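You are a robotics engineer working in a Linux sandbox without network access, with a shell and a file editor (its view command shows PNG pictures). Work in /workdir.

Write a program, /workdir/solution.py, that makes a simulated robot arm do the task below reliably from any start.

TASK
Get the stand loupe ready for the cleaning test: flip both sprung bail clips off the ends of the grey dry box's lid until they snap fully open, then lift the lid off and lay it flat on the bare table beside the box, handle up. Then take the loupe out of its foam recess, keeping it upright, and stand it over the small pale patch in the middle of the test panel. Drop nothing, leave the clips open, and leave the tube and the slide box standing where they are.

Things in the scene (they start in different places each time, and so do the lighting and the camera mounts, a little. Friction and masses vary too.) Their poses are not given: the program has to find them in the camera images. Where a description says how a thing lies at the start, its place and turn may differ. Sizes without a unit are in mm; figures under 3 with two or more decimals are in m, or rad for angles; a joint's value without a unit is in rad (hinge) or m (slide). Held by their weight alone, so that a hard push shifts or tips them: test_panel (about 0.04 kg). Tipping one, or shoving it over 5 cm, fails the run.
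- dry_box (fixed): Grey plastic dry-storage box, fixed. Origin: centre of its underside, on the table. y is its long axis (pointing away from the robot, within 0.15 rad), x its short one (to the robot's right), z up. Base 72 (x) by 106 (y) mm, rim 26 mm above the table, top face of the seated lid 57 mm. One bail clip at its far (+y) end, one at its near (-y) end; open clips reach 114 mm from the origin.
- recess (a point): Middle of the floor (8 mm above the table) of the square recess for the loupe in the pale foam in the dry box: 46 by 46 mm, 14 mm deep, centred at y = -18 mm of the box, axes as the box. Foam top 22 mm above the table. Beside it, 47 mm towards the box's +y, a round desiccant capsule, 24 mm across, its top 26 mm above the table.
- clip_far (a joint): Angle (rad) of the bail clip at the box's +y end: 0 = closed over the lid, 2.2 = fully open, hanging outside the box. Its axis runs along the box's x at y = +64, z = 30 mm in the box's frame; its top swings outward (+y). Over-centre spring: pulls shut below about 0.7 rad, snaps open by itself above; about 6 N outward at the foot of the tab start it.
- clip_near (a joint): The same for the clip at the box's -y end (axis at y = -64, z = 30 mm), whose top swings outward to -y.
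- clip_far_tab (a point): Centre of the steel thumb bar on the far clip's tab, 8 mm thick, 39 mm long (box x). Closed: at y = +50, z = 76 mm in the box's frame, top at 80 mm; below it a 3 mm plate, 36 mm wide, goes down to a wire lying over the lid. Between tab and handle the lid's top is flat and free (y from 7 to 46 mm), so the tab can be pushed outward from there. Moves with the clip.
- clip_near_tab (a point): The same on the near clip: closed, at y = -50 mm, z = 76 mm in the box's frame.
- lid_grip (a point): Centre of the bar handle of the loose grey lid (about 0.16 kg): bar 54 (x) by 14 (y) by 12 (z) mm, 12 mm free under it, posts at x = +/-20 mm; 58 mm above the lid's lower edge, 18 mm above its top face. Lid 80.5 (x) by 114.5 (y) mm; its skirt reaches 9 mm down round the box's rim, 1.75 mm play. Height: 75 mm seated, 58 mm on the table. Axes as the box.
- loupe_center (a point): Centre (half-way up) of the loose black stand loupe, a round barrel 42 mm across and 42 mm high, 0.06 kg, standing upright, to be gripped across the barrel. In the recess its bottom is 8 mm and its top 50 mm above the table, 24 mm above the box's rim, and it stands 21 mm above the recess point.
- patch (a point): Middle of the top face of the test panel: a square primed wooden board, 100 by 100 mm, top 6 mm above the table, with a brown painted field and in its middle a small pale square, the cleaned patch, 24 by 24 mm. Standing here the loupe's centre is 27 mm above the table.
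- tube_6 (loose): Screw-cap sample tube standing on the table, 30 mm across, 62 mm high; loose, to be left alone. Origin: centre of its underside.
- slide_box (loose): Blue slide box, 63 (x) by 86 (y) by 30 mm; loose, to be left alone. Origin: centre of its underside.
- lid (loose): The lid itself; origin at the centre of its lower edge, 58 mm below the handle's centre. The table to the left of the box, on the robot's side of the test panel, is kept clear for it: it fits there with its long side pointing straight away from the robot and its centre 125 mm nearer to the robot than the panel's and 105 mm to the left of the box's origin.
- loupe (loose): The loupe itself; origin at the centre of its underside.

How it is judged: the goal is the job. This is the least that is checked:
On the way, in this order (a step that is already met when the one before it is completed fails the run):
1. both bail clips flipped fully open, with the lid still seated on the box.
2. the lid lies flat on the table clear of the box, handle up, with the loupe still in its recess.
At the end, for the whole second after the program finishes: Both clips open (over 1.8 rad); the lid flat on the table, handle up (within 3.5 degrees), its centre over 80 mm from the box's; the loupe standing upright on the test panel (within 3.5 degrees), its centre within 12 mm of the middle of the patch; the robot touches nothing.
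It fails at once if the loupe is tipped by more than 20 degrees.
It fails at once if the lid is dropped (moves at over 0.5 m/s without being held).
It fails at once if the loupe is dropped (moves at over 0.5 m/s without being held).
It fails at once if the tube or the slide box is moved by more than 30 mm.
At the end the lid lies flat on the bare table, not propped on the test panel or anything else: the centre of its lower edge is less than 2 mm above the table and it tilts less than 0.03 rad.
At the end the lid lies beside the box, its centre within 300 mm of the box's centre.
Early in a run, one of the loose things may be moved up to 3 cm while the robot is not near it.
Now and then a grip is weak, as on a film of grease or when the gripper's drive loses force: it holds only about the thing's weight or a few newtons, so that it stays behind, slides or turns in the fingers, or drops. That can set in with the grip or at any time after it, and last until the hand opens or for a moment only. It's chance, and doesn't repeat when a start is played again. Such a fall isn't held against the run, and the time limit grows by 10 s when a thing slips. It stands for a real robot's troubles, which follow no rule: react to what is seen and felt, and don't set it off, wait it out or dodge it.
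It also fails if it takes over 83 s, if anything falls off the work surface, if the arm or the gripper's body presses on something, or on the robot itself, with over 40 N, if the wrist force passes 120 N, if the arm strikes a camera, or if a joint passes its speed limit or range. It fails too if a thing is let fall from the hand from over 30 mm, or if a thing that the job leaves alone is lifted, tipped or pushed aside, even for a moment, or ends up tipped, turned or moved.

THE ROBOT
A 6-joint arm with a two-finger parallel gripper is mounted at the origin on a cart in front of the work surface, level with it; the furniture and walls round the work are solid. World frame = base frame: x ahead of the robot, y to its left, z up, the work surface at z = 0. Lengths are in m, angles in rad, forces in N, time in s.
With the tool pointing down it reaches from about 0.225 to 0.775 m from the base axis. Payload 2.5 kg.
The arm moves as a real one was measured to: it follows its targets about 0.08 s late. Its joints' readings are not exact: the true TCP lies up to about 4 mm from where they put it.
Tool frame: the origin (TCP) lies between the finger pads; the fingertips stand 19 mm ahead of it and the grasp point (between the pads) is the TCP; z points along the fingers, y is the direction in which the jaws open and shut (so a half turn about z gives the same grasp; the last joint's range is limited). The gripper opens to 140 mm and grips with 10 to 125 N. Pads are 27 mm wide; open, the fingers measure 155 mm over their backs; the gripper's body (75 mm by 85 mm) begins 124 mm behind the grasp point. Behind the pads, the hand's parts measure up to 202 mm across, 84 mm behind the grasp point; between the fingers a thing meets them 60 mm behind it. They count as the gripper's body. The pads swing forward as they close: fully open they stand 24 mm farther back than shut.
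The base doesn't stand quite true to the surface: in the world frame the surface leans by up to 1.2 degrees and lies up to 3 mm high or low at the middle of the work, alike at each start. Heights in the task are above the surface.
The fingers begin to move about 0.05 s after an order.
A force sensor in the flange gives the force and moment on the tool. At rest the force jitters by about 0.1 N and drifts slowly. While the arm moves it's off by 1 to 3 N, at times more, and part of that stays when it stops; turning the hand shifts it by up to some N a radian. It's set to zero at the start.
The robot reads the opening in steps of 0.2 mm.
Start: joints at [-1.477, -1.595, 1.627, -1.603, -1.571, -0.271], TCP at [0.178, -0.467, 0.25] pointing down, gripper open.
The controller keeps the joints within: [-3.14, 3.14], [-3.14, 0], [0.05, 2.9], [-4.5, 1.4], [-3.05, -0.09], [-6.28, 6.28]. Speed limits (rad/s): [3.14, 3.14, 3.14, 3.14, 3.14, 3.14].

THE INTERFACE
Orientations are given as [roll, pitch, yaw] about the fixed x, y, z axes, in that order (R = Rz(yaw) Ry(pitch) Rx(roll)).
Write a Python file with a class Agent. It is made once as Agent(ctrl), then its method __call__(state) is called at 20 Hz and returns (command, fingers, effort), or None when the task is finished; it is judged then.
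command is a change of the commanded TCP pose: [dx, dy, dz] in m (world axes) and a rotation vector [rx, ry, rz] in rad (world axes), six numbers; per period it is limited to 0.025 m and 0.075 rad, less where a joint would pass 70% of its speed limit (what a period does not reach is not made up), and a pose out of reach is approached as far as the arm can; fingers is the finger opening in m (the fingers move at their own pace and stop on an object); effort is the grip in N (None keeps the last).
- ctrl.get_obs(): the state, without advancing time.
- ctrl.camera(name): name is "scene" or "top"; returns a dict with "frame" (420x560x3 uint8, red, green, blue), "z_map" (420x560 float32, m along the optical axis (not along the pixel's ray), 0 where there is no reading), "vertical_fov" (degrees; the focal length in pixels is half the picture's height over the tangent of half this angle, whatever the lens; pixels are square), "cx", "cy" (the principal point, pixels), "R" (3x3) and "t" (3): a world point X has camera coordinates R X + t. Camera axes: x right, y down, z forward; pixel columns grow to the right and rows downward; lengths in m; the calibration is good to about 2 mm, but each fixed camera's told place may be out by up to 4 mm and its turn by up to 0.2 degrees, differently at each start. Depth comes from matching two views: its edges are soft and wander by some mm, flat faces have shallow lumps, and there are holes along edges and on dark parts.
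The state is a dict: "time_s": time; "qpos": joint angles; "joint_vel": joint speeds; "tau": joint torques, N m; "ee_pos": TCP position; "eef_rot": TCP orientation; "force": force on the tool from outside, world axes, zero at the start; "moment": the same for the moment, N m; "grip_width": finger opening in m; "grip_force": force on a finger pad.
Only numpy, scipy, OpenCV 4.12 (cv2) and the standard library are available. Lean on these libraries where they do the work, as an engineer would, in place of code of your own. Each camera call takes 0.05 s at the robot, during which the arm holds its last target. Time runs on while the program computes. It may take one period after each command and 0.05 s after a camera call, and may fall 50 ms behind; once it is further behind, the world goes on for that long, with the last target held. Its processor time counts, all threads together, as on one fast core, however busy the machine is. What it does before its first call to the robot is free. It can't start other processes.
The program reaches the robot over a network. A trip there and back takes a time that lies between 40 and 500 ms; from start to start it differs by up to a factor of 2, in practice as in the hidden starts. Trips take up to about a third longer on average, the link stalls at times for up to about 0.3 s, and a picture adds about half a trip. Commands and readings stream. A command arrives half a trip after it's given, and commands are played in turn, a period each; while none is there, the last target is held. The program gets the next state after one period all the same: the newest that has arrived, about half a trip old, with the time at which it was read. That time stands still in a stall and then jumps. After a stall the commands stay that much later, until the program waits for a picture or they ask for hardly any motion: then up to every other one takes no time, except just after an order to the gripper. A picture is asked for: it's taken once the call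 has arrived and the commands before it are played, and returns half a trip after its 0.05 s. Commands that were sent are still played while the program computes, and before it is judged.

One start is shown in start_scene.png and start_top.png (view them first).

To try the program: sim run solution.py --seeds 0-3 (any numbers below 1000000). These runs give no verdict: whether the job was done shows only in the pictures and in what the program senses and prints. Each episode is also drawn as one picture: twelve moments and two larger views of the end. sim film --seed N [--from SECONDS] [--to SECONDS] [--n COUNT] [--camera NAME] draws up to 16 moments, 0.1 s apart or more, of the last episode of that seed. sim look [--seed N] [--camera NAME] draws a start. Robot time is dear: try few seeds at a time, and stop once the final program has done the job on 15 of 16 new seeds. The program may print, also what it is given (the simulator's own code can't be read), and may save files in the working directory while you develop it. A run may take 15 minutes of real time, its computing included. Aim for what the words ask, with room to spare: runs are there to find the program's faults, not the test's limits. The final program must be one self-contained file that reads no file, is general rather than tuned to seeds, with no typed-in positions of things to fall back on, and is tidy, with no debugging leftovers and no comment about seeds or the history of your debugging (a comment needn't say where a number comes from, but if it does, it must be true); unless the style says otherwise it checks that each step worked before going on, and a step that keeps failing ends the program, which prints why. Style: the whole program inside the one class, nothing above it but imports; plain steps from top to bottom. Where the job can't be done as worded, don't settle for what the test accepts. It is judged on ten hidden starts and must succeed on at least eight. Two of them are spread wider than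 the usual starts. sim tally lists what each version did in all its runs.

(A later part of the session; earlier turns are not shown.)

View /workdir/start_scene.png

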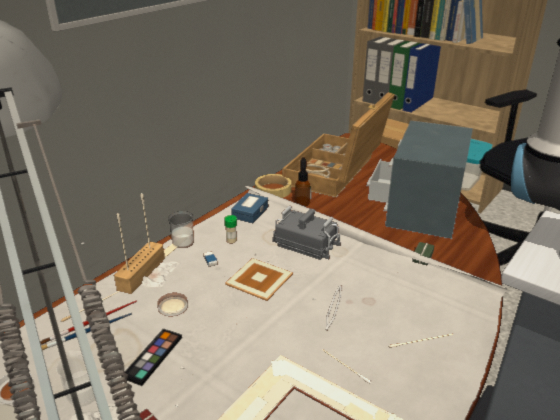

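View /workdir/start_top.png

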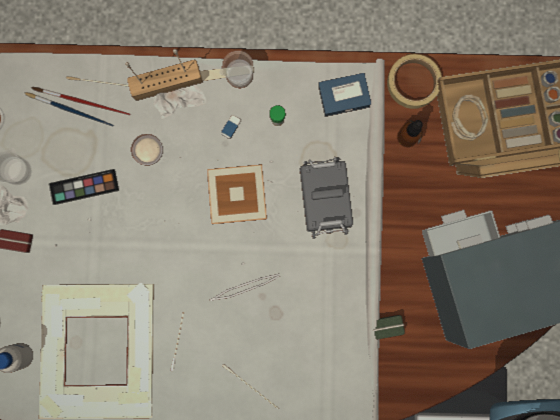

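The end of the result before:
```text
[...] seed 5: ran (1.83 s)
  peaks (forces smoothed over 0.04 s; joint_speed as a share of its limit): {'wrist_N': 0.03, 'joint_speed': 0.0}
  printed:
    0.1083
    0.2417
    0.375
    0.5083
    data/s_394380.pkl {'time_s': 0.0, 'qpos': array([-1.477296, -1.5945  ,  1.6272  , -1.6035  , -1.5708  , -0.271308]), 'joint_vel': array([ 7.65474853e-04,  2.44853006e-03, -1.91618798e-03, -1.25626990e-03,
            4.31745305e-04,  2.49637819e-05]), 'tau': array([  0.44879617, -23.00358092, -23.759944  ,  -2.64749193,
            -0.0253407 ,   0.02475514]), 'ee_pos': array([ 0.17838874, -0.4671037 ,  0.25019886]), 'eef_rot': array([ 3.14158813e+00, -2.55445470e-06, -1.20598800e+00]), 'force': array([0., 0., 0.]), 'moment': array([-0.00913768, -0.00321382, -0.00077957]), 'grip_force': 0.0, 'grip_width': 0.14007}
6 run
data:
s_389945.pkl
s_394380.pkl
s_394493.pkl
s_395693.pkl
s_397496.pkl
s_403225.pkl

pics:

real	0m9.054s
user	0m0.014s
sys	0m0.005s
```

```bash
cd /workdir/data; mv s_397496.pkl s0.pkl; mv s_389945.pkl s1.pkl; mv s_403225.pkl s2.pkl; mv s_395693.pkl s3.pkl; mv s_394493.pkl s4.pkl; mv s_394380.pkl s5.pkl; cd ..
cat > v.py <<'E'
import numpy as np,cv2,pickle
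np.set_printoptions(precision=4,suppress=True,linewidth=200)
def cloud(c):
    z=c['z_map'];f=210/np.tan(np.radians(c['vertical_fov'])/2)
    v,u=np.mgrid[:420,:560]
    P=np.stack([(u-c['cx'])/f*z,(v-c['cy'])/f*z,z],-1)
    return (P-c['t'])@np.array(c['R'])
if __name__=='__main__':
  rows=[];r2=[]
  for s in range(6):
    d=pickle.load(open(f'data/s{s}.pkl','rb'))
    for n in('top','scene'):
        c=d[n][0];print(s,n,c['vertical_fov'],c['cx'],c['cy'],-np.array(c['R']).T@c['t'],np.array(c['R'])[2])
    c=d['top'][0];X=cloud(c)
    h=cv2.applyColorMap(np.clip((X[...,2]+.01)/.1*255,0,255).astype('u1'),cv2.COLORMAP_TURBO);h[c['z_map']==0]=0
    rows.append(np.hstack([c['frame'][...,::-1],h,d['scene'][0]['frame'][...,::-1]]))
  cv2.imwrite('a.png',np.vstack(rows[:3]));cv2.imwrite('b.png',np.vstack(rows[3:]))
E
python3 v.py
```

View /workdir/a.png

View /workdir/b.png

```text
0 top 30.396907945295577 289.86207458429914 186.40237963277986 [0.3921 0.4095 1.3753] [ 0.1287 -0.007  -0.9917]
0 scene 42.19933670366087 275.72477647462676 217.62408894973868 [-0.0068  1.1471  0.6564] [ 0.4822 -0.6987 -0.5285]
1 top 30.396907945295577 289.86207458429914 186.40237963277986 [0.3943 0.398  1.3725] [ 0.1041 -0.0133 -0.9945]
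1 scene 42.19933670366087 275.72477647462676 217.62408894973868 [0.0086 1.1649 0.6606] [ 0.5023 -0.6814 -0.5323]
2 top 30.396907945295577 289.86207458429914 186.40237963277986 [0.3792 0.3916 1.3994] [ 0.1238 -0.003  -0.9923]
2 scene 42.19933670366087 275.72477647462676 217.62408894973868 [-0.0106  1.1452  0.667 ] [ 0.4915 -0.6873 -0.5348]
3 top 30.396907945295577 289.86207458429914 186.40237963277986 [0.3946 0.391  1.3945] [ 0.1115 -0.0016 -0.9938]
3 scene 42.19933670366087 275.72477647462676 217.62408894973868 [-0.0017  1.1565  0.6709] [ 0.4958 -0.6867 -0.5316]
4 top 30.396907945295577 289.86207458429914 186.40237963277986 [0.396  0.3965 1.3699] [ 0.1305 -0.0144 -0.9913]
4 scene 42.19933670366087 275.72477647462676 217.62408894973868 [0.0052 1.168  0.6805] [ 0.4859 -0.6869 -0.5404]
5 top 30.396907945295577 289.86207458429914 186.40237963277986 [0.3703 0.3972 1.3997] [ 0.1357 -0.0093 -0.9907]
5 scene 42.19933670366087 275.72477647462676 217.62408894973868 [-0.0008  1.1735  0.6582] [ 0.5137 -0.6926 -0.5064]
```

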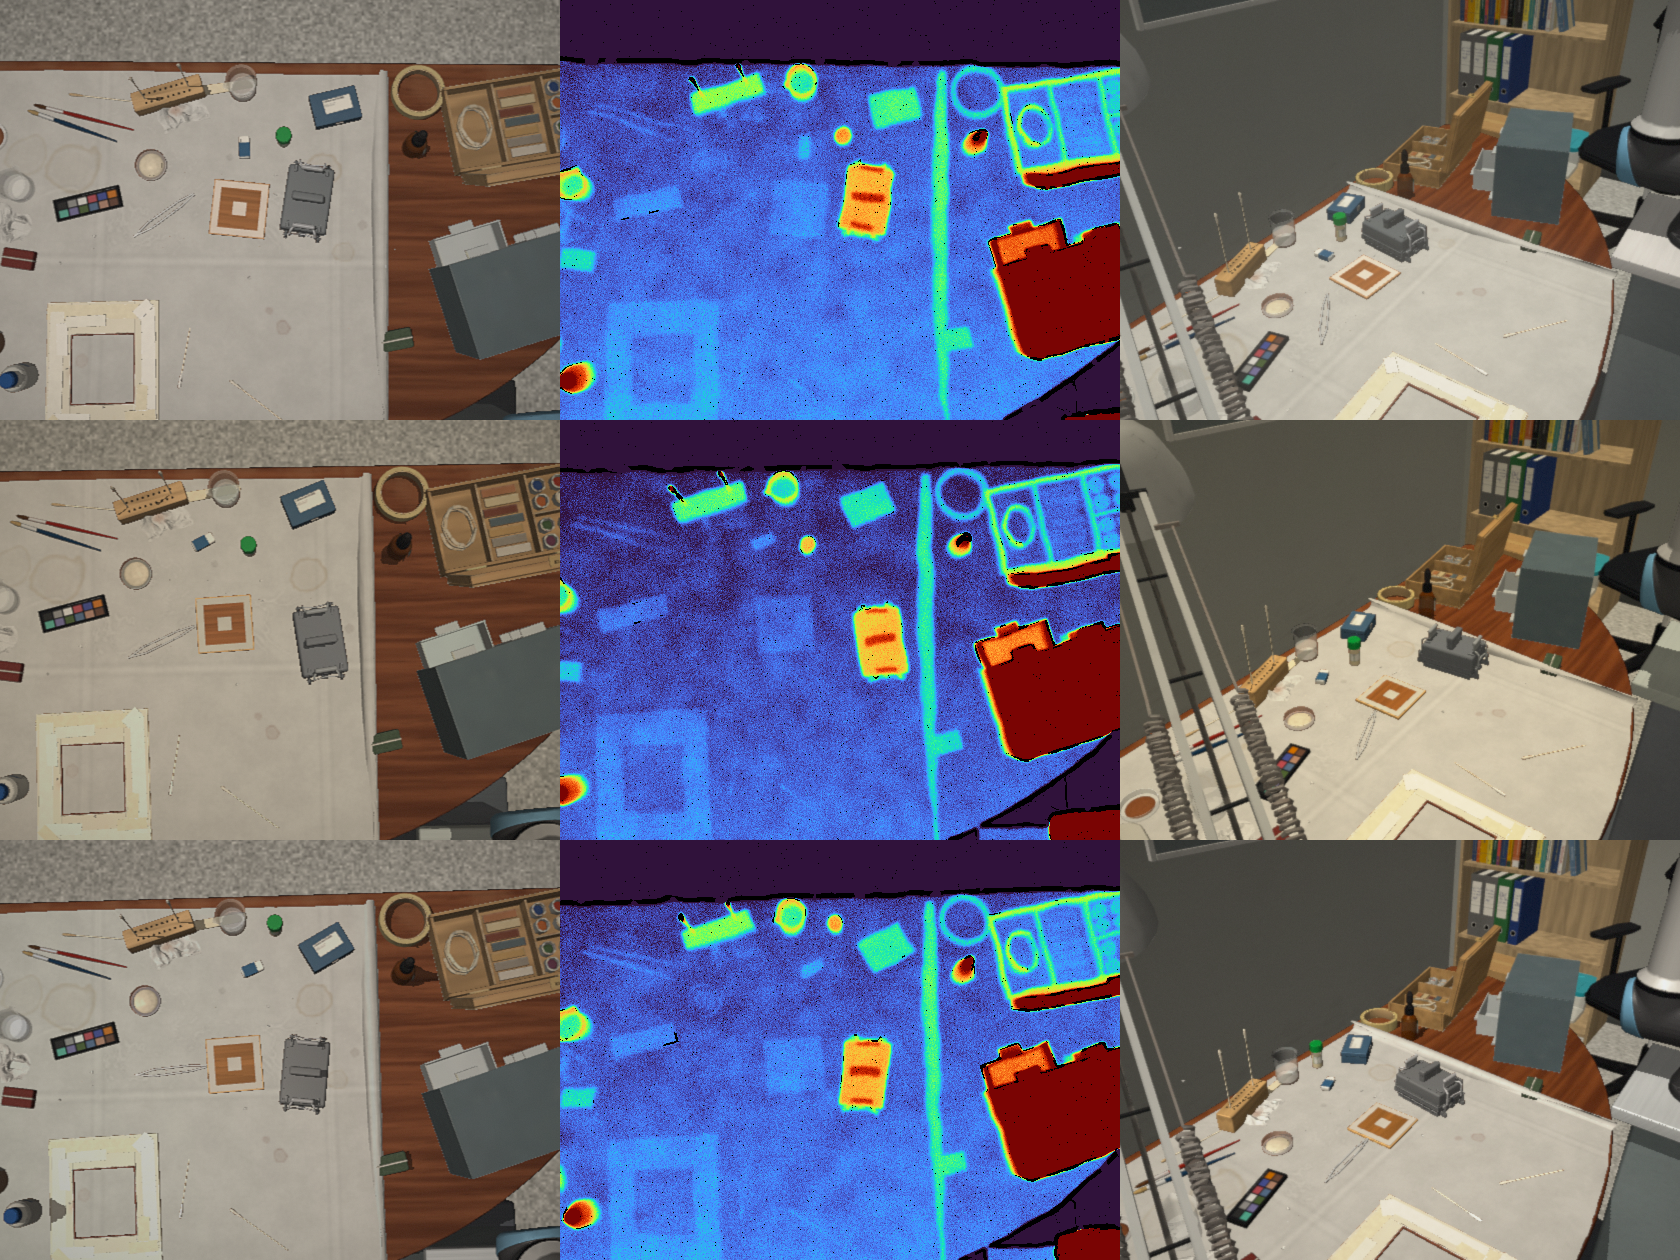

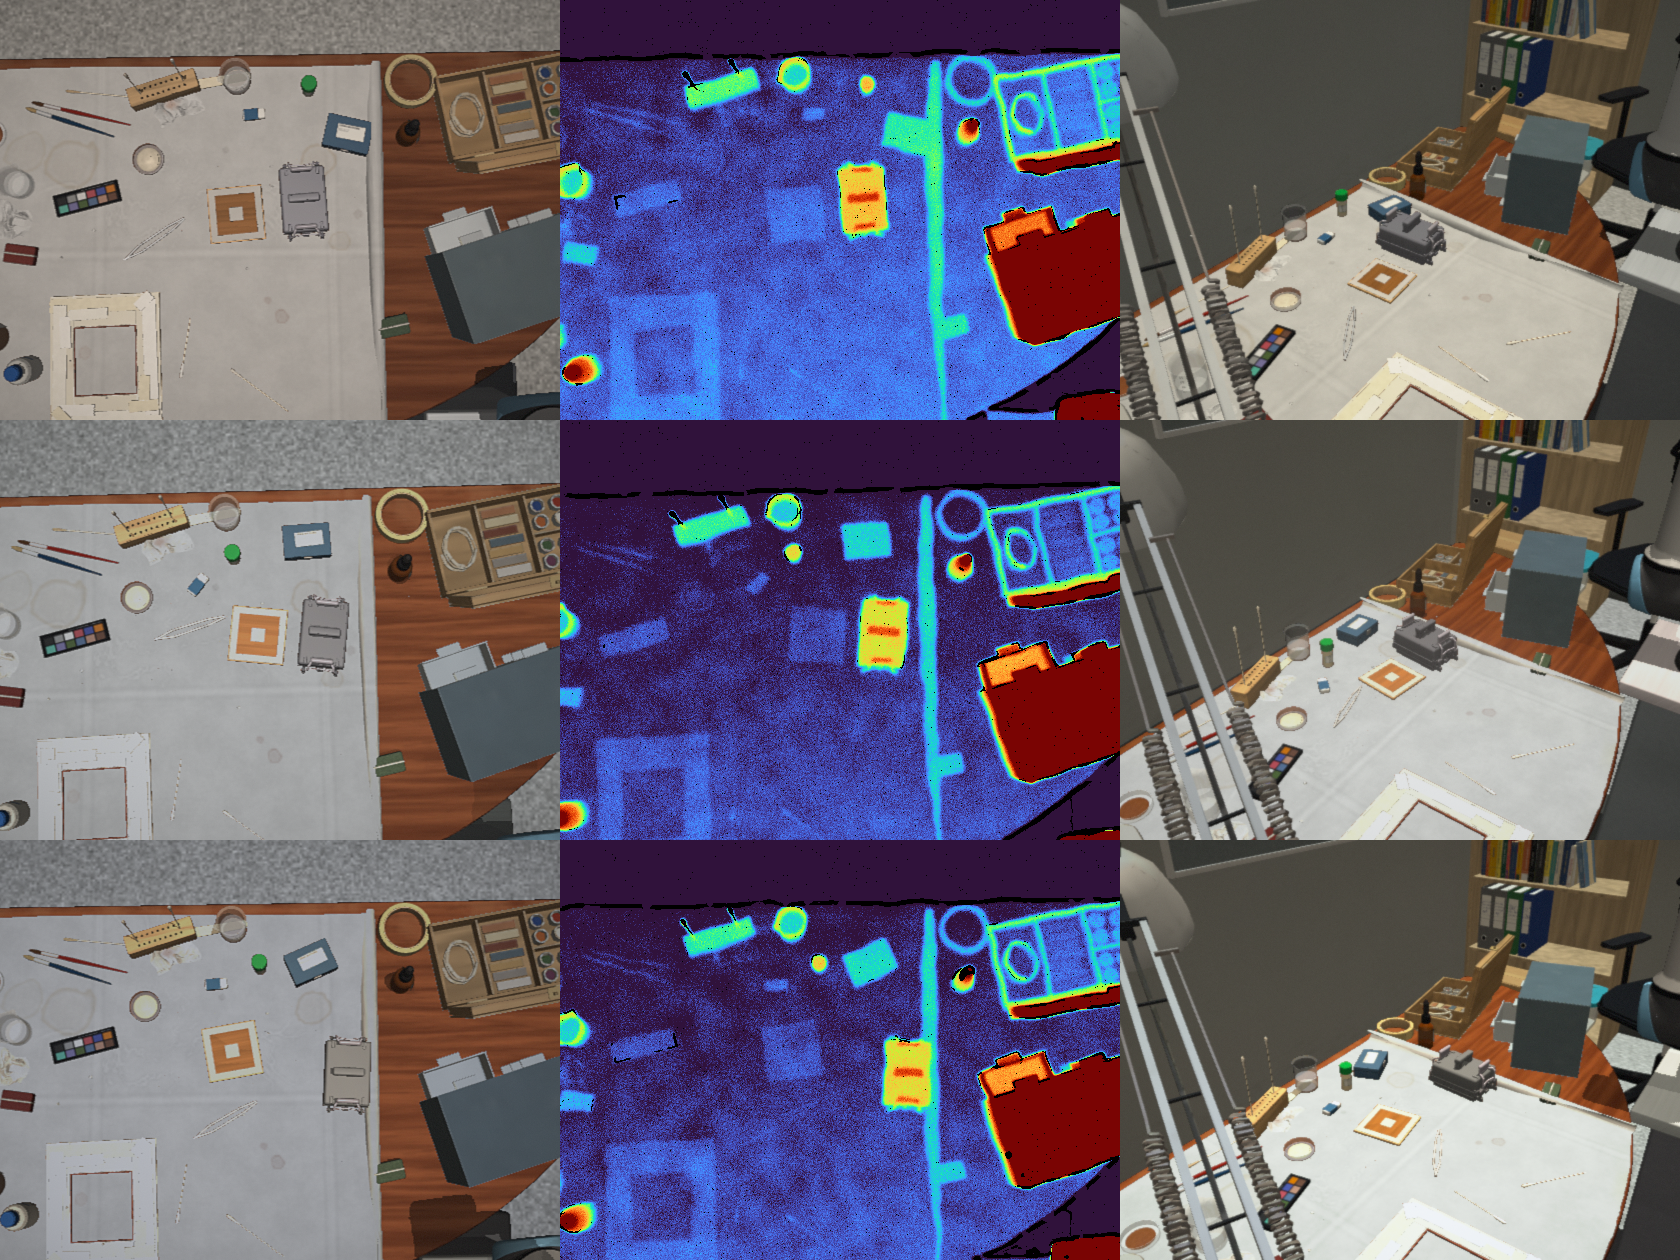

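```bash
cd /workdir; cat > v2.py <<'E'
from v import *
rows=[]
for s in range(6):
    d=pickle.load(open(f'data/s{s}.pkl','rb'))
    for n in ('top','scene'):
      for c in d[n]:
        X=cloud(c);m=(c['z_map']>0)&(abs(X[...,2])<.02)&(X[...,0]>.25)&(X[...,0]<.75)&(X[...,1]>.25)&(X[...,1]<.7)
        P=X[m];A=np.c_[P[:,0]-.55,P[:,1]-.4,np.ones(len(P))];k=np.ones(len(P),bool)
        for th in(.01,.005,.004,.003,.003):
            p=np.linalg.lstsq(A[k],P[k,2],rcond=None)[0];r=P[:,2]-A@p;k=abs(r)<th
        h=X[...,2]-(p[0]*(X[...,0]-.55)+p[1]*(X[...,1]-.4)+p[2])
        m=((h>.05)&(h<.09)&(X[...,1]>.18)&(X[...,1]<.5)&(X[...,0]>.4)&(X[...,0]<.65)&(c['z_map']>0))
        ctr=X[m&(h>.07)].mean(0)
        print(s,n,p,r[k].std().round(4),ctr,np.median(h[m]).round(4))
    row=[]
    for n in('top','scene'):
        c=d[n][0];f=210/np.tan(np.radians(c['vertical_fov'])/2);q=np.array(c['R'])@(ctr-[0,0,.02])+c['t'];u=int(q[0]/q[2]*f+c['cx']);v=int(q[1]/q[2]*f+c['cy'])
        X=cloud(c);h=cv2.applyColorMap(np.clip((X[...,2]+.01)/.1*255,0,255).astype('u1'),cv2.COLORMAP_TURBO);h[c['z_map']==0]=0
        for im in(c['frame'][...,::-1],h): row.append(cv2.resize(im[v-50:v+50,u-50:u+50],None,fx=4.5,fy=4.5,interpolation=cv2.INTER_CUBIC))
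    rows.append(np.hstack(row))
    print('temporal',np.median(abs(d['top'][0]['z_map']-d['top'][1]['z_map'])))
cv2.imwrite('a.png',np.vstack([rows[0],rows[3],rows[5]]))
E
python3 v2.py
```

View /workdir/a.png

```text
0 top [-0.0142 -0.0024  0.0025] 0.0016 [0.551  0.3489 0.0791] 0.0571
0 top [-0.014  -0.0023  0.0026] 0.0016 [0.5571 0.3421 0.0789] 0.0567
0 scene [-0.0168 -0.0007 -0.0031] 0.0014 [0.5491 0.3414 0.0728] 0.0567
0 scene [-0.0161 -0.0007 -0.0029] 0.0014 [0.5481 0.339  0.0728] 0.0571
temporal 0.0032286644
1 top [-0.0153 -0.0008 -0.0026] 0.0016 [0.4878 0.3163 0.0756] 0.0582
1 top [-0.0153 -0.0014 -0.0026] 0.0016 [0.4974 0.3101 0.0758] 0.0584
1 scene [-0.0135 -0.0002 -0.0071] 0.0014 [0.5045 0.3005 0.0705] 0.0577
1 scene [-0.0141 -0.0015 -0.007 ] 0.0014 [0.5003 0.3044 0.0705] 0.0574
temporal 0.003178537
2 top [-0.0143 -0.0015  0.001 ] 0.0016 [0.4912 0.3359 0.0789] 0.0573
2 top [-0.0131 -0.0014  0.0011] 0.0016 [0.4904 0.3365 0.0785] 0.0572
2 scene [-0.0125 -0.0008 -0.0073] 0.0014 [0.4858 0.3423 0.0692] 0.0571
2 scene [-0.0118 -0.0009 -0.0071] 0.0014 [0.4961 0.3323 0.0696] 0.0569
temporal 0.003278017
3 top [-0.0163 -0.0068 -0.0013] 0.0016 [0.5351 0.3425 0.0756] 0.0568
3 top [-0.0166 -0.0074 -0.0013] 0.0016 [0.5388 0.3408 0.076 ] 0.0569
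3 scene [-0.0129 -0.0068  0.0013] 0.0014 [0.5476 0.3314 0.0787] 0.057
3 scene [-0.0148 -0.0071  0.0012] 0.0014 [0.5434 0.342  0.0773] 0.0577
temporal 0.0032564402
4 top [-0.0158 -0.0031 -0.007 ] 0.0016 [0.5399 0.3019 0.0702] 0.0571
4 top [-0.0148 -0.0049 -0.0068] 0.0016 [0.5425 0.2985 0.0705] 0.0572
4 scene [-0.0147 -0.005   0.0021] 0.0014 [0.5548 0.2913 0.0785] 0.0567
4 scene [-0.0148 -0.0036  0.0019] 0.0014 [0.5509 0.2969 0.0786] 0.0568
temporal 0.0032792091
5 top [-0.0154 -0.005  -0.0064] 0.0016 [0.4767 0.2813 0.0717] 0.0565
5 top [-0.0153 -0.0052 -0.0064] 0.0016 [0.4908 0.2722 0.0714] 0.0567
5 scene [-0.0147 -0.0066  0.0003] 0.0014 [0.5125 0.269  0.0777] 0.0568
5 scene [-0.0145 -0.0068  0.0003] 0.0014 [0.5052 0.2721 0.0775] 0.0572
temporal 0.0033515096
```

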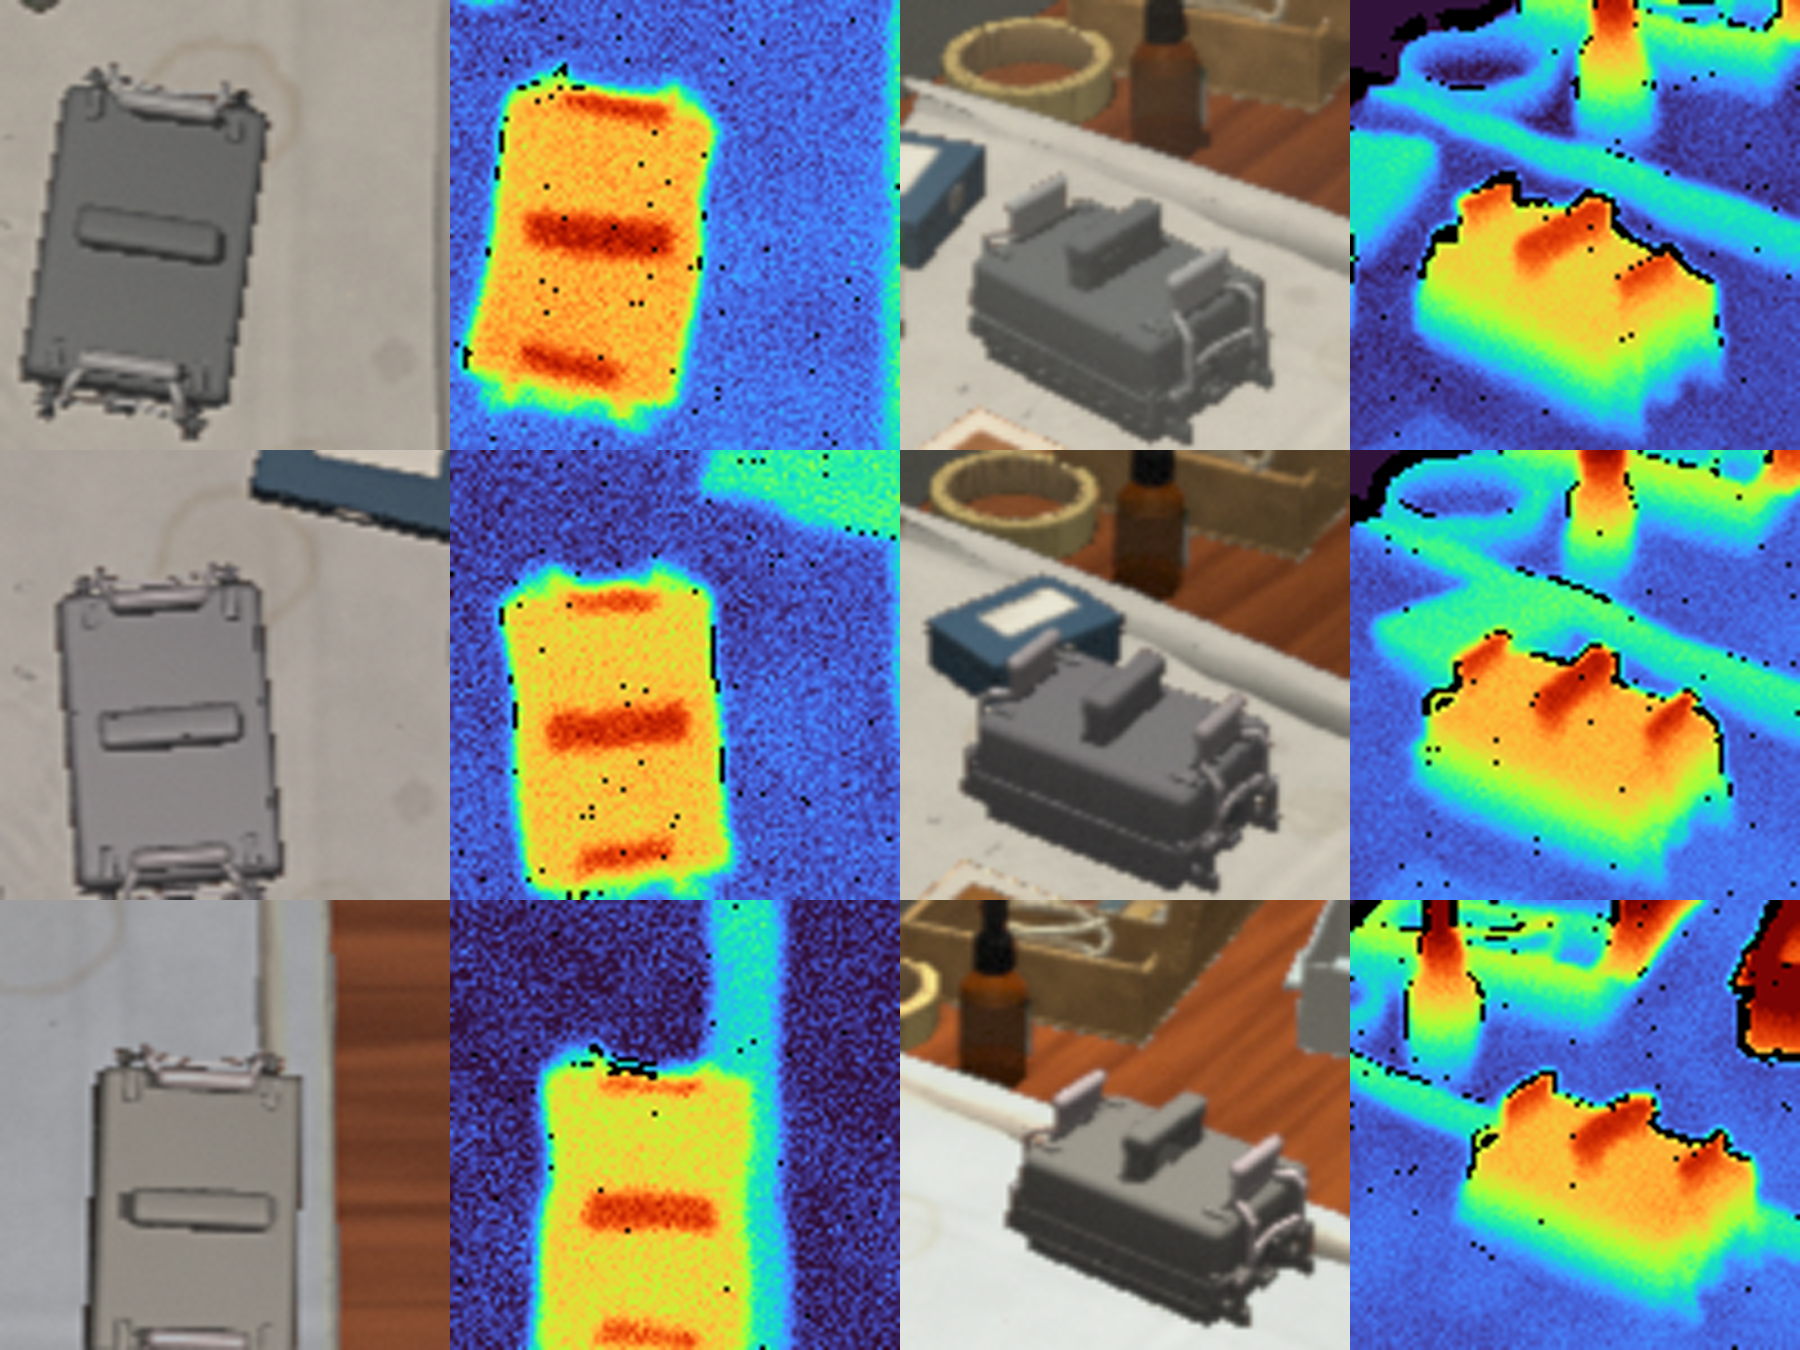

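```bash
cd /workdir; cat > v3.py <<'E'
from v import *
for s in (0,4):
  d=pickle.load(open(f'data/s{s}.pkl','rb'))
  P=np.vstack([cloud(d[n][0])[d[n][0]['z_map']>0] for n in('top','scene')])
  ys=np.arange(.8,-.7,-.05)
  print('     ',' '.join('%4d'%round(y*100) for y in ys))
  for x in np.arange(.9,.1,-.05):
    r=[]
    for y in ys:
        m=(abs(P[:,0]-x)<.025)&(abs(P[:,1]-y)<.025)
        r.append('%4d'%(P[m,2].max()*100) if m.sum()>2 else '   .')
    print('%.2f '%x,' '.join(r))
E
python3 v3.py
```

```text
        80   75   70   65   60   55   50   45   40   35   30   25   20   15   10    5    0   -5  -10  -15  -20  -25  -30  -35  -40  -45  -50  -55  -60  -65
0.90     .    7   30   42   34    .    .    6    .    .   -6   -8    .    .    .   -8    .    .    .    .    .    .    .    .    .    .    .    .    .    .
0.85     .   10   26    .  -14    .    9   -2    .   -4   -4   -7    .    .   -2    .  -19    .   -2    .   -2    .    .    .    .    .    .    .    .    .
0.80    15   34   44    0    3   11   10    5    2    0    0    2    3    2    0    0    1    4    4    3    .    .   -1    .    .    .    .    .    .    .
0.75    32   37   46   10   12    4    6    6    0    3    3    3    2    4    4    4    4    4    4    3    2    0    .    .    .    .    .    .    .    .
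0.70    39   47    3    5    4    3    5    4    4    3    3    3    2    5    4    4    2    3    5    4    .    .    .    .    .    .    .    .    .    .
0.65    40   48    0    1    0    0    2    5    7    3    3    4   13   11    6    4    3    4    2   11    1    0    0    .    .    .    .    .    .    .
0.60    44    3    1    1    0    1    1    0    8    8    4    3    5    5   12   19   20   19   19   19   18    3    7    .    .    .    .    .    .   -3
0.55    50    1    1    1    1    1    1    1    8    8    6    3    1    1   20   20   20   20   19   12    .   10    .    .    .    .    .    .    .    .
0.50     3    1    0    1    1    1    1    1    8    8    3    3    1   10   10   10   17   17   16    .    .   11   10    .    .    .    .    .    .    .
0.45     1    1    1    1    1    1    1    1    3    5    1    3    2   18   18   18   19   17   17   15    .    .    .    .    .    .    .    .    .    .
0.40     1    1    1    1    1    1    1    1    1    1    1    3    1   19   19   19   19   17   17   16    .    .    .    .    .    .    .    .    .    .
0.35     1    1    1    1    1    1    1    1    1    1    1    3    1   18   19   19   18   18   17    .    .    .    .    .    .    .    .    .    .    .
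0.30     2    1    1    2    1    1    1    1    1    1    1    3    3   18   19   19   19   17    0    .    .    .    .    .    .    .    .    .    .    .
0.25     2    1    1    2    1    1    1    1    1    1    1    3    1    1    3    4    1    0  -18   15   13    .   36   34   36   36   36    .    .    .
0.20     2    2    1    2    1    1    1    1    1    1    1    3    1    1   18   24   46   41   40   39   30   37   -4  -26  -10    .  -25  -71  -20  -57
0.15     2    2    2    2    1    1    1    1    1    1    1    2    1    1   23   47   46    6    4    0    0  -30  -71   -9  -70  -70  -70    .    .    .
        80   75   70   65   60   55   50   45   40   35   30   25   20   15   10    5    0   -5  -10  -15  -20  -25  -30  -35  -40  -45  -50  -55  -60  -65
0.90     .    .   27    .   15    .    .    .   -5    .    .   -7    .    .    .    .    .    .    .    .    .   -3    .    .    .    .    .    .    .    .
0.85    13   28   28   26   -3    .   -3    0   -2    .   -3   -5   -3   -5    .    .  -13    .    .  -13    0    .    .    .    .    .    .    .    .    .
0.80    26   32   48   13    0    1    5    5    0    0    0    0    1    1    1    0    2    3    4    3    .    0    0    .    .    .    .    .    0    .
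0.75    31   49   24    4    4    3    6    5    2    2    2    3    2    4    4    5    4    4    4    4    2    7    .    .    .    .    .    .    .    .
0.70    36   25   19    4    3    3    6    5    3    3    3    3    2    9    7    6    3    3    5   10    .    .    .    .    .    .    .    .    .    .
0.65    52   24    6    0    0    1    6    6    2    3    3    3   12   11    5    5    3    5    2    1   10   15   11    .    .    .    .    .    .    .
0.60    34   14    5    1    0    1    0    1    0    7    7    5    7    6   15   19   20   20   20   20   18    0    .    .    .    .    .    .    .    .
0.55    29   13    1    0    0    0    1    1    1    8    7    5    2    0   20   20   20   20    0    .    .    .    .    .    .    .    .    .    .    .
0.50    20    2    1    0    0    0    1    1    1    8    8    4    2   10   11   11   17   18   17    .    .    .    .    .    .    .    .    .    .    .
0.45     7    0    0    0    0    0    0    0    0    8    7    3    2   18   18   18   18   18   18    .    .    .    .    .    .    .    .    .    .    .
0.40     2    0    0    0    0    0    0    0    0    1    0    3    1   18   18   18   19   18   18    .    .    .    .    .    .    .    .    .    .    .
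0.35     1    1    1    1    0    0    0    0    1    1    1    3    2   18   18   18   19   18   18   17    .    .    .    .    .    .    .    .    .   -9
0.30     0    1    1    1    1    0    0    0    0    1    1    3    3   18   18   18   18   17    0    .    .    .    .    .   -1   34   33   32    .    .
0.25     0    0    0    1    1    1    1    1    1    1    0    2    1    1   13    5    2   12   13   11   10    5    5   28   36   36   32    .    .  -23
0.20     1    0    1    1    1    1    1    1    1    1    1    2    1    1   19   41   41   37   34   34   32  -20  -12   -9  -10    .  -23  -27  -62  -63
0.15     .    .    .    1    1    1    1    1    1    1    1    2    1    1   24   41   10    5    3    1    0  -10  -51  -43  -46  -49  -53    .    .    .
```

```bash
cd /workdir; cat > solution.py <<'E'
import cv2
import numpy as np
from scipy.optimize import least_squares
from scipy.spatial.transform import Rotation
from scipy.special import expit


class Agent:
    """Unclips a dry box, lays its lid aside and stands the loupe on the test patch.

    Positions are in the table frame: z = 0 on the surface as the top camera sees it,
    x away from the robot. A thing's pose is (origin, axes); the first axis of the box
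    and of the lid is the long one. The steps are generators that yield one command
    per period.
    """

    PERIOD = 0.05
    CELL, HALF_MAP = 0.002, 0.36      # the maps of the table
    TIP = 0.019                       # fingertips ahead of the TCP
    TRAVEL_Z, HOVER_Z = 0.28, 0.105   # fingertips above the clutter / above the box

    LID_HALF = (0.05725, 0.04025)
    LID_SEAT_Z = 0.017                # its lower edge when seated
    LID_TOP, HANDLE_TOP = 0.040, 0.064
    HANDLE_HALF = (0.007, 0.027)
    FINGERS_HALF = (0.0075, 0.0135)   # the shut fingertips
    LOUPE_RADIUS, LOUPE_HEIGHT = 0.021, 0.042
    RECESS = (-0.018, 0.0, 0.008)
    PANEL_TOP = 0.006

    class Failed(Exception):
        """A step that cannot be completed."""

    def __init__(self, ctrl):
        self.ctrl = ctrl
        self.state = None
        self.steps = self.job()

    def __call__(self, state):
        self.state = state
        try:
            return next(self.steps, None)
        except self.Failed as why:
            print("Stopped:", why)
            return None

    # ------------------------------------------------------------------ the job

    def job(self):
        self.target = np.array(self.state["ee_pos"])
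        self.target_turn = Rotation.from_euler("xyz", self.state["eef_rot"])
        self.opening, self.effort = 0.0, 30.0
        self.offset = np.zeros(3)
        self.find_table()
        self.look()
        lid = self.find_lid()
        self.box = (lid[0] * [1, 1, 0], self.level(lid[1]))
        self.say(f"lid {lid[0]} {lid[1].as_rotvec()}")
        box, axes = self.box
        yield from self.swing_in()
        yield from self.move(self.at(self.box, -0.0265, 0, self.TRAVEL_Z), axes)
        yield from self.move(self.at(self.box, -0.0265, 0, self.HOVER_Z), axes)
        yield from self.move(self.at(self.box, -0.0265, 0, 0.070), axes, speed=0.05)
        p = yield from self.touch([0, 0, -1], 0.03)
        self.offset[2] += p[2] - 0.057
        self.say(f"offset {self.offset}")
        yield from self.move(self.at(self.box, -0.0265, 0, 0.066), axes)
        p = yield from self.touch(axes.apply([1, 0, 0]), 0.03)
        self.say(f"near side {axes.inv().apply(p - box)}")
        for q in [(-0.0265, 0, 0.066), (-0.0265, 0, 0.095), (0.0265, 0, 0.095), (0.0265, 0, 0.066)]:
            yield from self.move(self.at(self.box, *q), axes)
        p2 = yield from self.touch(axes.apply([-1, 0, 0]), 0.03)
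        self.say(f"far side {axes.inv().apply(p2 - box)}")
        self.offset += axes.apply(axes.inv().apply((p + p2) / 2 - box) * [1, 0, 0])
        yield from self.move(self.at(self.box, 0.0265, 0, 0.066), axes)
        ps = []
        for s in (1, -1):
            for q in [(0.0265, s * 0.053, 0.068), (0, s * 0.053, 0.068)]:
                yield from self.move(self.at(self.box, *q), axes)
            p = yield from self.touch(axes.apply([0, -s, 0]), 0.03)
            ps.append(p)
            self.say(f"end {axes.inv().apply(p - box)}")
            for q in [(0, s * 0.053, 0.068), (0.0265, s * 0.053, 0.068)]:
                yield from self.move(self.at(self.box, *q), axes)
        self.offset += axes.apply(axes.inv().apply(np.mean(ps, 0) - box) * [0, 1, 0])
        self.say(f"offset {self.offset}")
        yield from self.move(self.tip() + [0, 0, 0.035])
        for s in (1, -1):
            yield from self.move(self.at(self.box, s * 0.028, 0, self.HOVER_Z))
            yield from self.move(self.at(self.box, s * 0.028, 0, 0.066))
            self.say("push")
            yield from self.move(self.at(self.box, s * 0.083, 0, 0.066), speed=0.05)
            yield from self.move(self.at(self.box, s * 0.083, 0, self.HOVER_Z))
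        yield from self.step_back_and_look()
        lid = self.find_lid()
        panel = self.find_panel()
        self.say(f"lid {lid[0]} {lid[1].as_rotvec()} panel {panel[0]}")
        self.opening = 0.05
        yield from self.move(self.at(self.box, 0, 0, self.TRAVEL_Z), axes)
        yield from self.move(self.at(lid, 0, 0, 0.08), axes)
        yield from self.move(self.at(lid, 0, 0, 0.044), axes, speed=0.06)
        yield from self.grip(0, 50)
        self.say("lid gripped")
        yield from self.move(self.tip() + [0, 0, 0.045], speed=0.08)
        spot = np.array([panel[0][0] - 0.135, box[1] + 0.11, 0])
        yield from self.move(spot + [0, 0, self.tip()[2]], Rotation.identity(), speed=0.2)
        yield from self.move(spot + [0, 0, 0.052], speed=0.08)
        p = yield from self.touch([0, 0, -1], 0.014)
        self.say(f"lid down {p}")
        yield from self.grip(0.05)
        yield from self.step_back_and_look()
        lid = self.find_lid()
        panel = self.find_panel()
        self.say(f"lid {lid[0]} {lid[1].as_rotvec()} spot {spot} panel {panel[0]}")
        self.opening = 0.065
        yield from self.move(self.at(self.box, -0.018, 0, self.TRAVEL_Z), axes)
        yield from self.move(self.at(self.box, -0.018, 0, 0.07), axes)
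        yield from self.move(self.at(self.box, -0.018, 0, 0.030), axes, speed=0.06)
        yield from self.grip(0, 30)
        self.say("loupe gripped")
        yield from self.move(self.tip() + [0, 0, 0.035], speed=0.08)
        yield from self.move(np.r_[panel[0][:2], self.tip()[2]], speed=0.2)
        yield from self.move(panel[0] + [0, 0, 0.030], speed=0.08)
        p = yield from self.touch([0, 0, -1], 0.014)
        self.say(f"loupe down {p}")
        yield from self.grip(0.07)
        yield from self.step_back_and_look()

    def say(self, text):
        print(f"{self.state['time_s']:5.1f} s  {text}")

    # ------------------------------------------------------------------ motion

    @staticmethod
    def at(pose, x, y, z):
        return pose[0] + pose[1].apply([x, y, z])

    @staticmethod
    def level(axes):
        x, y, _ = axes.apply([1, 0, 0])
        return Rotation.from_euler("z", np.arctan2(y, x))

    def tcp_for(self, tip, axes):
        """World pose of the tool with its fingertips at tip and its jaws along the first axis."""
        turn = self.table[1] * axes * Rotation.from_euler("xyz", [np.pi, 0, np.pi / 2])
        return self.at(self.table, *(tip + self.offset)) - turn.apply([0, 0, self.TIP]), turn

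    def tip(self, measured=False):
        """Where the fingertips are ordered (or measured) to be, in the table frame."""
        tcp = self.state["ee_pos"] if measured else self.target
        world = tcp + self.target_turn.apply([0, 0, self.TIP])
        return self.table[1].inv().apply(world - self.table[0]) - self.offset

    def command(self, target=None, turn=None):
        step = np.zeros(6)
        if target is not None:
            step[:3], self.target = target - self.target, target
        if turn is not None:
            step[3:], self.target_turn = (turn * self.target_turn.inv()).as_rotvec(), turn
        return step, self.opening, self.effort

    def ramp(self, duration):
        count = int(np.ceil(duration / self.PERIOD))
        return (1 - np.cos(np.linspace(0, np.pi, count + 1)[1:])) / 2

    def move(self, tip, axes=None, speed=0.4):
        if axes is not None:
            self.jaws = axes
        goal, turn = self.tcp_for(tip, self.jaws)
        start, start_turn = self.target, self.target_turn
        twist = (turn * start_turn.inv()).as_rotvec()
        length = np.linalg.norm(goal - start)
        duration = max(np.pi / 2 * length / speed, 1.8 * np.sqrt(length), 1.6 * np.linalg.norm(twist))
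        for s in self.ramp(duration):
            yield self.command(start + s * (goal - start), Rotation.from_rotvec(s * twist) * start_turn)

    def swing_in(self):
        """Rise and swing round the base to above the box."""
        self.jaws = self.box[1]
        goal, turn = self.tcp_for(self.at(self.box, 0, 0, self.TRAVEL_Z), self.jaws)
        start, start_turn = self.target, self.target_turn
        a, b = complex(*start[:2]), complex(*goal[:2])
        sweep = np.array([0, 0, np.angle(b / a)])
        twist = (Rotation.from_rotvec(-sweep) * turn * start_turn.inv()).as_rotvec()
        for s in self.ramp(max(3.4 * abs(b * sweep[2]), 1.15 * np.linalg.norm(sweep + twist))):
            xy = a * (b / a) ** s
            z = start[2] + (goal[2] - start[2]) * (1 - (1 - s) ** 12)
            yield self.command(np.array([xy.real, xy.imag, z]),
                               Rotation.from_rotvec(s * sweep) * Rotation.from_rotvec(s * twist) * start_turn)

    def settle(self):
        for _ in range(40):
            yield self.command()
            if np.linalg.norm(self.state["ee_pos"] - self.target) < 0.0007 and np.abs(self.state["joint_vel"]).max() < 0.015:
                return

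    def touch(self, direction, reach):
        yield from self.settle()
        way = self.table[1].apply(direction)
        start, rest = self.target, self.state["force"]
        for _ in range(200):
            if (rest - self.state["force"]) @ way > 4.0:
                found = self.tip(measured=True)
                yield self.command(self.target - way * ((self.target - self.state["ee_pos"]) @ way))
                return found
            if (self.state["ee_pos"] - start) @ way > reach:
                return None
            lead = (self.target - self.state["ee_pos"]) @ way
            yield self.command(self.target + way * np.clip(0.002 - lead, 0, 0.0004))

    def grip(self, opening, effort=None):
        yield from self.settle()
        self.opening = opening
        if effort: self.effort = effort
        for _ in range(24):
            yield self.command()

    def step_back_and_look(self):
        yield from self.move(np.r_[self.tip()[:2], self.TRAVEL_Z])
        yield from self.move(self.box[0] + [-0.03, -0.15, self.TRAVEL_Z], self.box[1])
        yield from self.settle()
        self.look()

    # ------------------------------------------------------------------ vision

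    def picture(self):
        """A picture from above: the shot, its pinhole matrix and its world points."""
        shot = self.ctrl.camera("top")
        depth = shot["z_map"]
        focal = depth.shape[0] / 2 / np.tan(np.radians(shot["vertical_fov"]) / 2)
        pinhole = np.array([[focal, 0, shot["cx"]], [0, focal, shot["cy"]], [0, 0, 1]])
        v, u = np.nonzero(depth > 0)
        z = depth[v, u]
        seen = np.c_[(u - shot["cx"]) * z / focal, (v - shot["cy"]) * z / focal, z]
        return shot, pinhole, (seen - shot["t"]) @ shot["R"]

    def find_table(self):
        """Fit the surface; the table frame's origin is where the camera's axis meets it."""
        shot, _, points = self.picture()
        eye, gaze = -shot["R"].T @ shot["t"], shot["R"][2]
        middle = eye - gaze * eye[2] / gaze[2]
        points = points[::3] - middle
        points = points[np.abs(points[:, :2]).max(1) < self.HALF_MAP]
        terms, plane = np.c_[points[:, :2], np.ones(len(points))], np.zeros(3)
        for band in (0.025, 0.012, 0.008, 0.007, 0.007):
            near = np.abs(points[:, 2] - terms @ plane) < band
            plane = np.linalg.lstsq(terms[near], points[near, 2], rcond=None)[0]
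        self.table = (middle + [0, 0, plane[2]], Rotation.from_rotvec([plane[1], -plane[0], 0]))

    def look(self):
        """Average a few pictures into a colour image and a height map of the table."""
        shots, pinholes, clouds = zip(*(self.picture() for _ in range(3)))
        origin, axes = self.table[0], self.table[1].as_matrix()
        R, t = shots[0]["R"], shots[0]["t"]
        self.projection = pinholes[0] @ np.c_[R @ axes, R @ origin + t]
        self.image = np.mean([shot["frame"] for shot in shots], 0, dtype=np.float32)
        points = (np.vstack(clouds) - origin) @ axes
        self.points = points = points[(np.abs(points[:, 0]) < self.HALF_MAP) & (np.abs(points[:, 1]) < self.HALF_MAP)]
        size = round(2 * self.HALF_MAP / self.CELL) + 1
        cells = np.rint((points[:, :2] + self.HALF_MAP) / self.CELL).astype(int) @ [size, 1]
        total, count = (cv2.GaussianBlur(np.bincount(cells, w, size * size).reshape(size, size), (0, 0), 0.7)
                        for w in (points[:, 2], np.ones(len(points))))
        self.heights = (total / np.maximum(count, 1e-9)).astype(np.float32)

    def grid(self, half):
        ticks = np.linspace(-half, half, round(2 * half / self.CELL) + 1)
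        return np.meshgrid(ticks, ticks, indexing="ij")

    def colours(self, z):
        """The colour image as a map, true for things at height z."""
        cell_to_table = [[0, self.CELL, -self.HALF_MAP], [self.CELL, 0, -self.HALF_MAP], [0, 0, z], [0, 0, 1]]
        return cv2.warpPerspective(self.image, self.projection @ cell_to_table, self.heights.shape,
                                   flags=cv2.INTER_LINEAR | cv2.WARP_INVERSE_MAP)

    @staticmethod
    def slab(x, y, half_x, half_y):
        """1 inside a rectangle and 0 outside, with soft edges."""
        return expit((half_x - np.abs(x)) / 0.0012) * expit((half_y - np.abs(y)) / 0.0012)

    @staticmethod
    def unturn(x, y, yaw):
        return x * np.cos(yaw) + y * np.sin(yaw), y * np.cos(yaw) - x * np.sin(yaw)

    def match(self, chart, shape, half, yaws):
        """Best (score, xy, yaw) at which shape(x, y) occurs in a map."""
        best = (-1.0, None, None)
        for yaw in yaws:
            template = shape(*self.unturn(*self.grid(half), yaw)).astype(np.float32)
            _, score, _, (col, row) = cv2.minMaxLoc(cv2.matchTemplate(chart, template, cv2.TM_CCOEFF_NORMED))
            if score > best[0]:
                best = (score, np.array([row, col]) * self.CELL + half - self.HALF_MAP, yaw)
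        return best

    def find_lid(self):
        """The lid's pose (centre of its lower edge), wherever it lies handle up."""
        def shape(x, y):
            return (self.LID_TOP * self.slab(x, y, *self.LID_HALF)
                    + (self.HANDLE_TOP - self.LID_TOP) * self.slab(x, y, *self.HANDLE_HALF))

        score, xy, yaw = self.match(np.clip(self.heights, 0.02, 0.13), shape, 0.074, np.radians(np.arange(-90, 90, 10)))
        near = self.points[np.hypot(*(self.points[:, :2] - xy).T) < 0.085]
        x, y = self.unturn(*(near[:, :2] - xy).T, yaw)
        face = near[(np.abs(np.abs(x) - 0.028) < 0.012) & (np.abs(y) < 0.03)]
        plane = np.linalg.lstsq(np.c_[face[:, :2] - xy, np.ones(len(face))], face[:, 2], rcond=None)[0]
        lean = Rotation.align_vectors([[-plane[0], -plane[1], 1]], [[0, 0, 1]])[0]
        centre = np.r_[xy, plane[2]]
        local = lean.inv().apply(near - centre)

        def misfit(p):
            model = shape(*self.unturn(local[:, 0] - p[0], local[:, 1] - p[1], p[2])) - self.LID_TOP
            return np.maximum(model, -0.016) - np.maximum(local[:, 2], -0.016)

        fit = least_squares(misfit, [0, 0, yaw], x_scale=[1, 1, 20], loss="soft_l1", f_scale=0.004, max_nfev=15)
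        print('lid', score, np.mean(np.abs(fit.fun)))
        return centre + lean.apply([*fit.x[:2], -self.LID_TOP]), lean * Rotation.from_euler("z", fit.x[2])

    def find_panel(self):
        """Pose of the patch: a pale square in a brown field with a pale border."""
        rgb = self.colours(self.PANEL_TOP)
        brown = (rgb[..., 0] - rgb[..., 2]) / (rgb.sum(2) + 60)
        score, xy, yaw = self.match(brown, lambda x, y: self.slab(x, y, 0.038, 0.038) - self.slab(x, y, 0.012, 0.012),
                                    0.05, np.radians(np.arange(-45, 45, 5)))
        print('panel', score)
        return np.r_[xy, self.PANEL_TOP], Rotation.from_euler("z", yaw)
E
cat > off.py <<'E'
import pickle,time,numpy as np,sys
from solution import Agent
np.set_printoptions(precision=4,suppress=True,linewidth=200)
class C:
    def __init__(s,l): s.l=l;s.i=0
    def camera(s,n): s.i+=1; return s.l[(s.i-1)%len(s.l)]
if __name__=='__main__':
  for s in range(6):
    d=pickle.load(open(f'data/s{s}.pkl','rb'));a=Agent(C(d['top']))
    t=time.process_time();a.find_table();a.look();t1=time.process_time();l=a.find_lid();t2=time.process_time();p=a.find_panel()
    print(s,a.table[1].as_rotvec(),a.at(a.table,*l[0]),l[0][2],l[1].as_rotvec(),a.at(a.table,*p[0]),p[1].as_rotvec(),np.diff([t,t1,t2,time.process_time()]))
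E
OMP_NUM_THREADS=1 python3 off.py
cat > dbg_tail.py <<'E'

import pickle
_A = Agent
class Agent(_A):
    def __init__(s, ctrl):
        outer = s
        s._shots, s._log = [], []
        class W:
            def camera(w, n):
                c = ctrl.camera(n); outer._shots.append(c); return c
            def get_obs(w): return ctrl.get_obs()
        np.set_printoptions(precision=4, suppress=True, linewidth=200)
        super().__init__(W())
    def __call__(s, st):
        r = None
        try:
            r = super().__call__(st)
            s._log.append(np.r_[st['time_s'], st['ee_pos'], s.target, st['force'], st['grip_width'], st['grip_force'], s.opening, st['moment']])
        finally:
            if r is None:
                f = 'data/r_%d.pkl' % int(abs(s._shots[0]['t'][0]) * 1e6)
                pickle.dump({'shots': s._shots, 'log': np.array(s._log)}, open(f, 'wb')); print(f)
        return r
E
```

```text
lid 0.9603953957557678 0.0018357259003675722
panel 0.8899059891700745
0 [-0.0022  0.015   0.    ] [0.5431 0.3704 0.0182] 0.015761005152209864 [-0.0129 -0.0002 -0.1388] [0.5306 0.4899 0.0084] [ 0.      0.     -0.0873] [0.0632 0.0601 0.0252]
lid 0.9684011936187744 0.0016582311451777344
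panel 0.87005615234375
1 [-0.0001  0.0152  0.    ] [0.4729 0.3295 0.0158] 0.017362308174527483 [-0.0279  0.0096  0.1292] [0.51   0.4977 0.0039] [0.     0.     0.0873] [0.0503 0.0647 0.0242]
lid 0.9641320705413818 0.0017393936503117971
panel 0.8697327375411987
2 [-0.0009  0.0136  0.    ] [0.4663 0.3639 0.0179] 0.01578862001173347 [-0.0079 -0.0124 -0.1174] [0.4878 0.4894 0.0077] [0.     0.     0.0873] [0.0387 0.0567 0.0242]
lid 0.9678875207901001 0.0015944657460491723
panel 0.8855107426643372
3 [-0.0061  0.016   0.    ] [0.5229 0.366  0.0148] 0.015551465184354386 [-0.0108  0.0164  0.0659] [0.5031 0.4869 0.0048] [0.     0.     0.0873] [0.0482 0.0623 0.024 ]
lid 0.9616224765777588 0.001657423584320706
panel 0.9002541899681091
4 [-0.002   0.0161  0.    ] [0.5236 0.3216 0.0095] 0.016064304034239744 [ 0.0226 -0.0104 -0.1006] [ 0.5285  0.4367 -0.0009] [ 0.      0.     -0.0873] [0.0479 0.0636 0.0239]
lid 0.9682830572128296 0.0016547883726301474
panel 0.9080153107643127
5 [-0.0032  0.0156  0.    ] [0.4715 0.2847 0.0105] 0.015568725538089537 [-0.0166 -0.0033 -0.063 ] [ 0.5201  0.4902 -0.0005] [0.     0.     0.1745] [0.0402 0.0532 0.0242]
```

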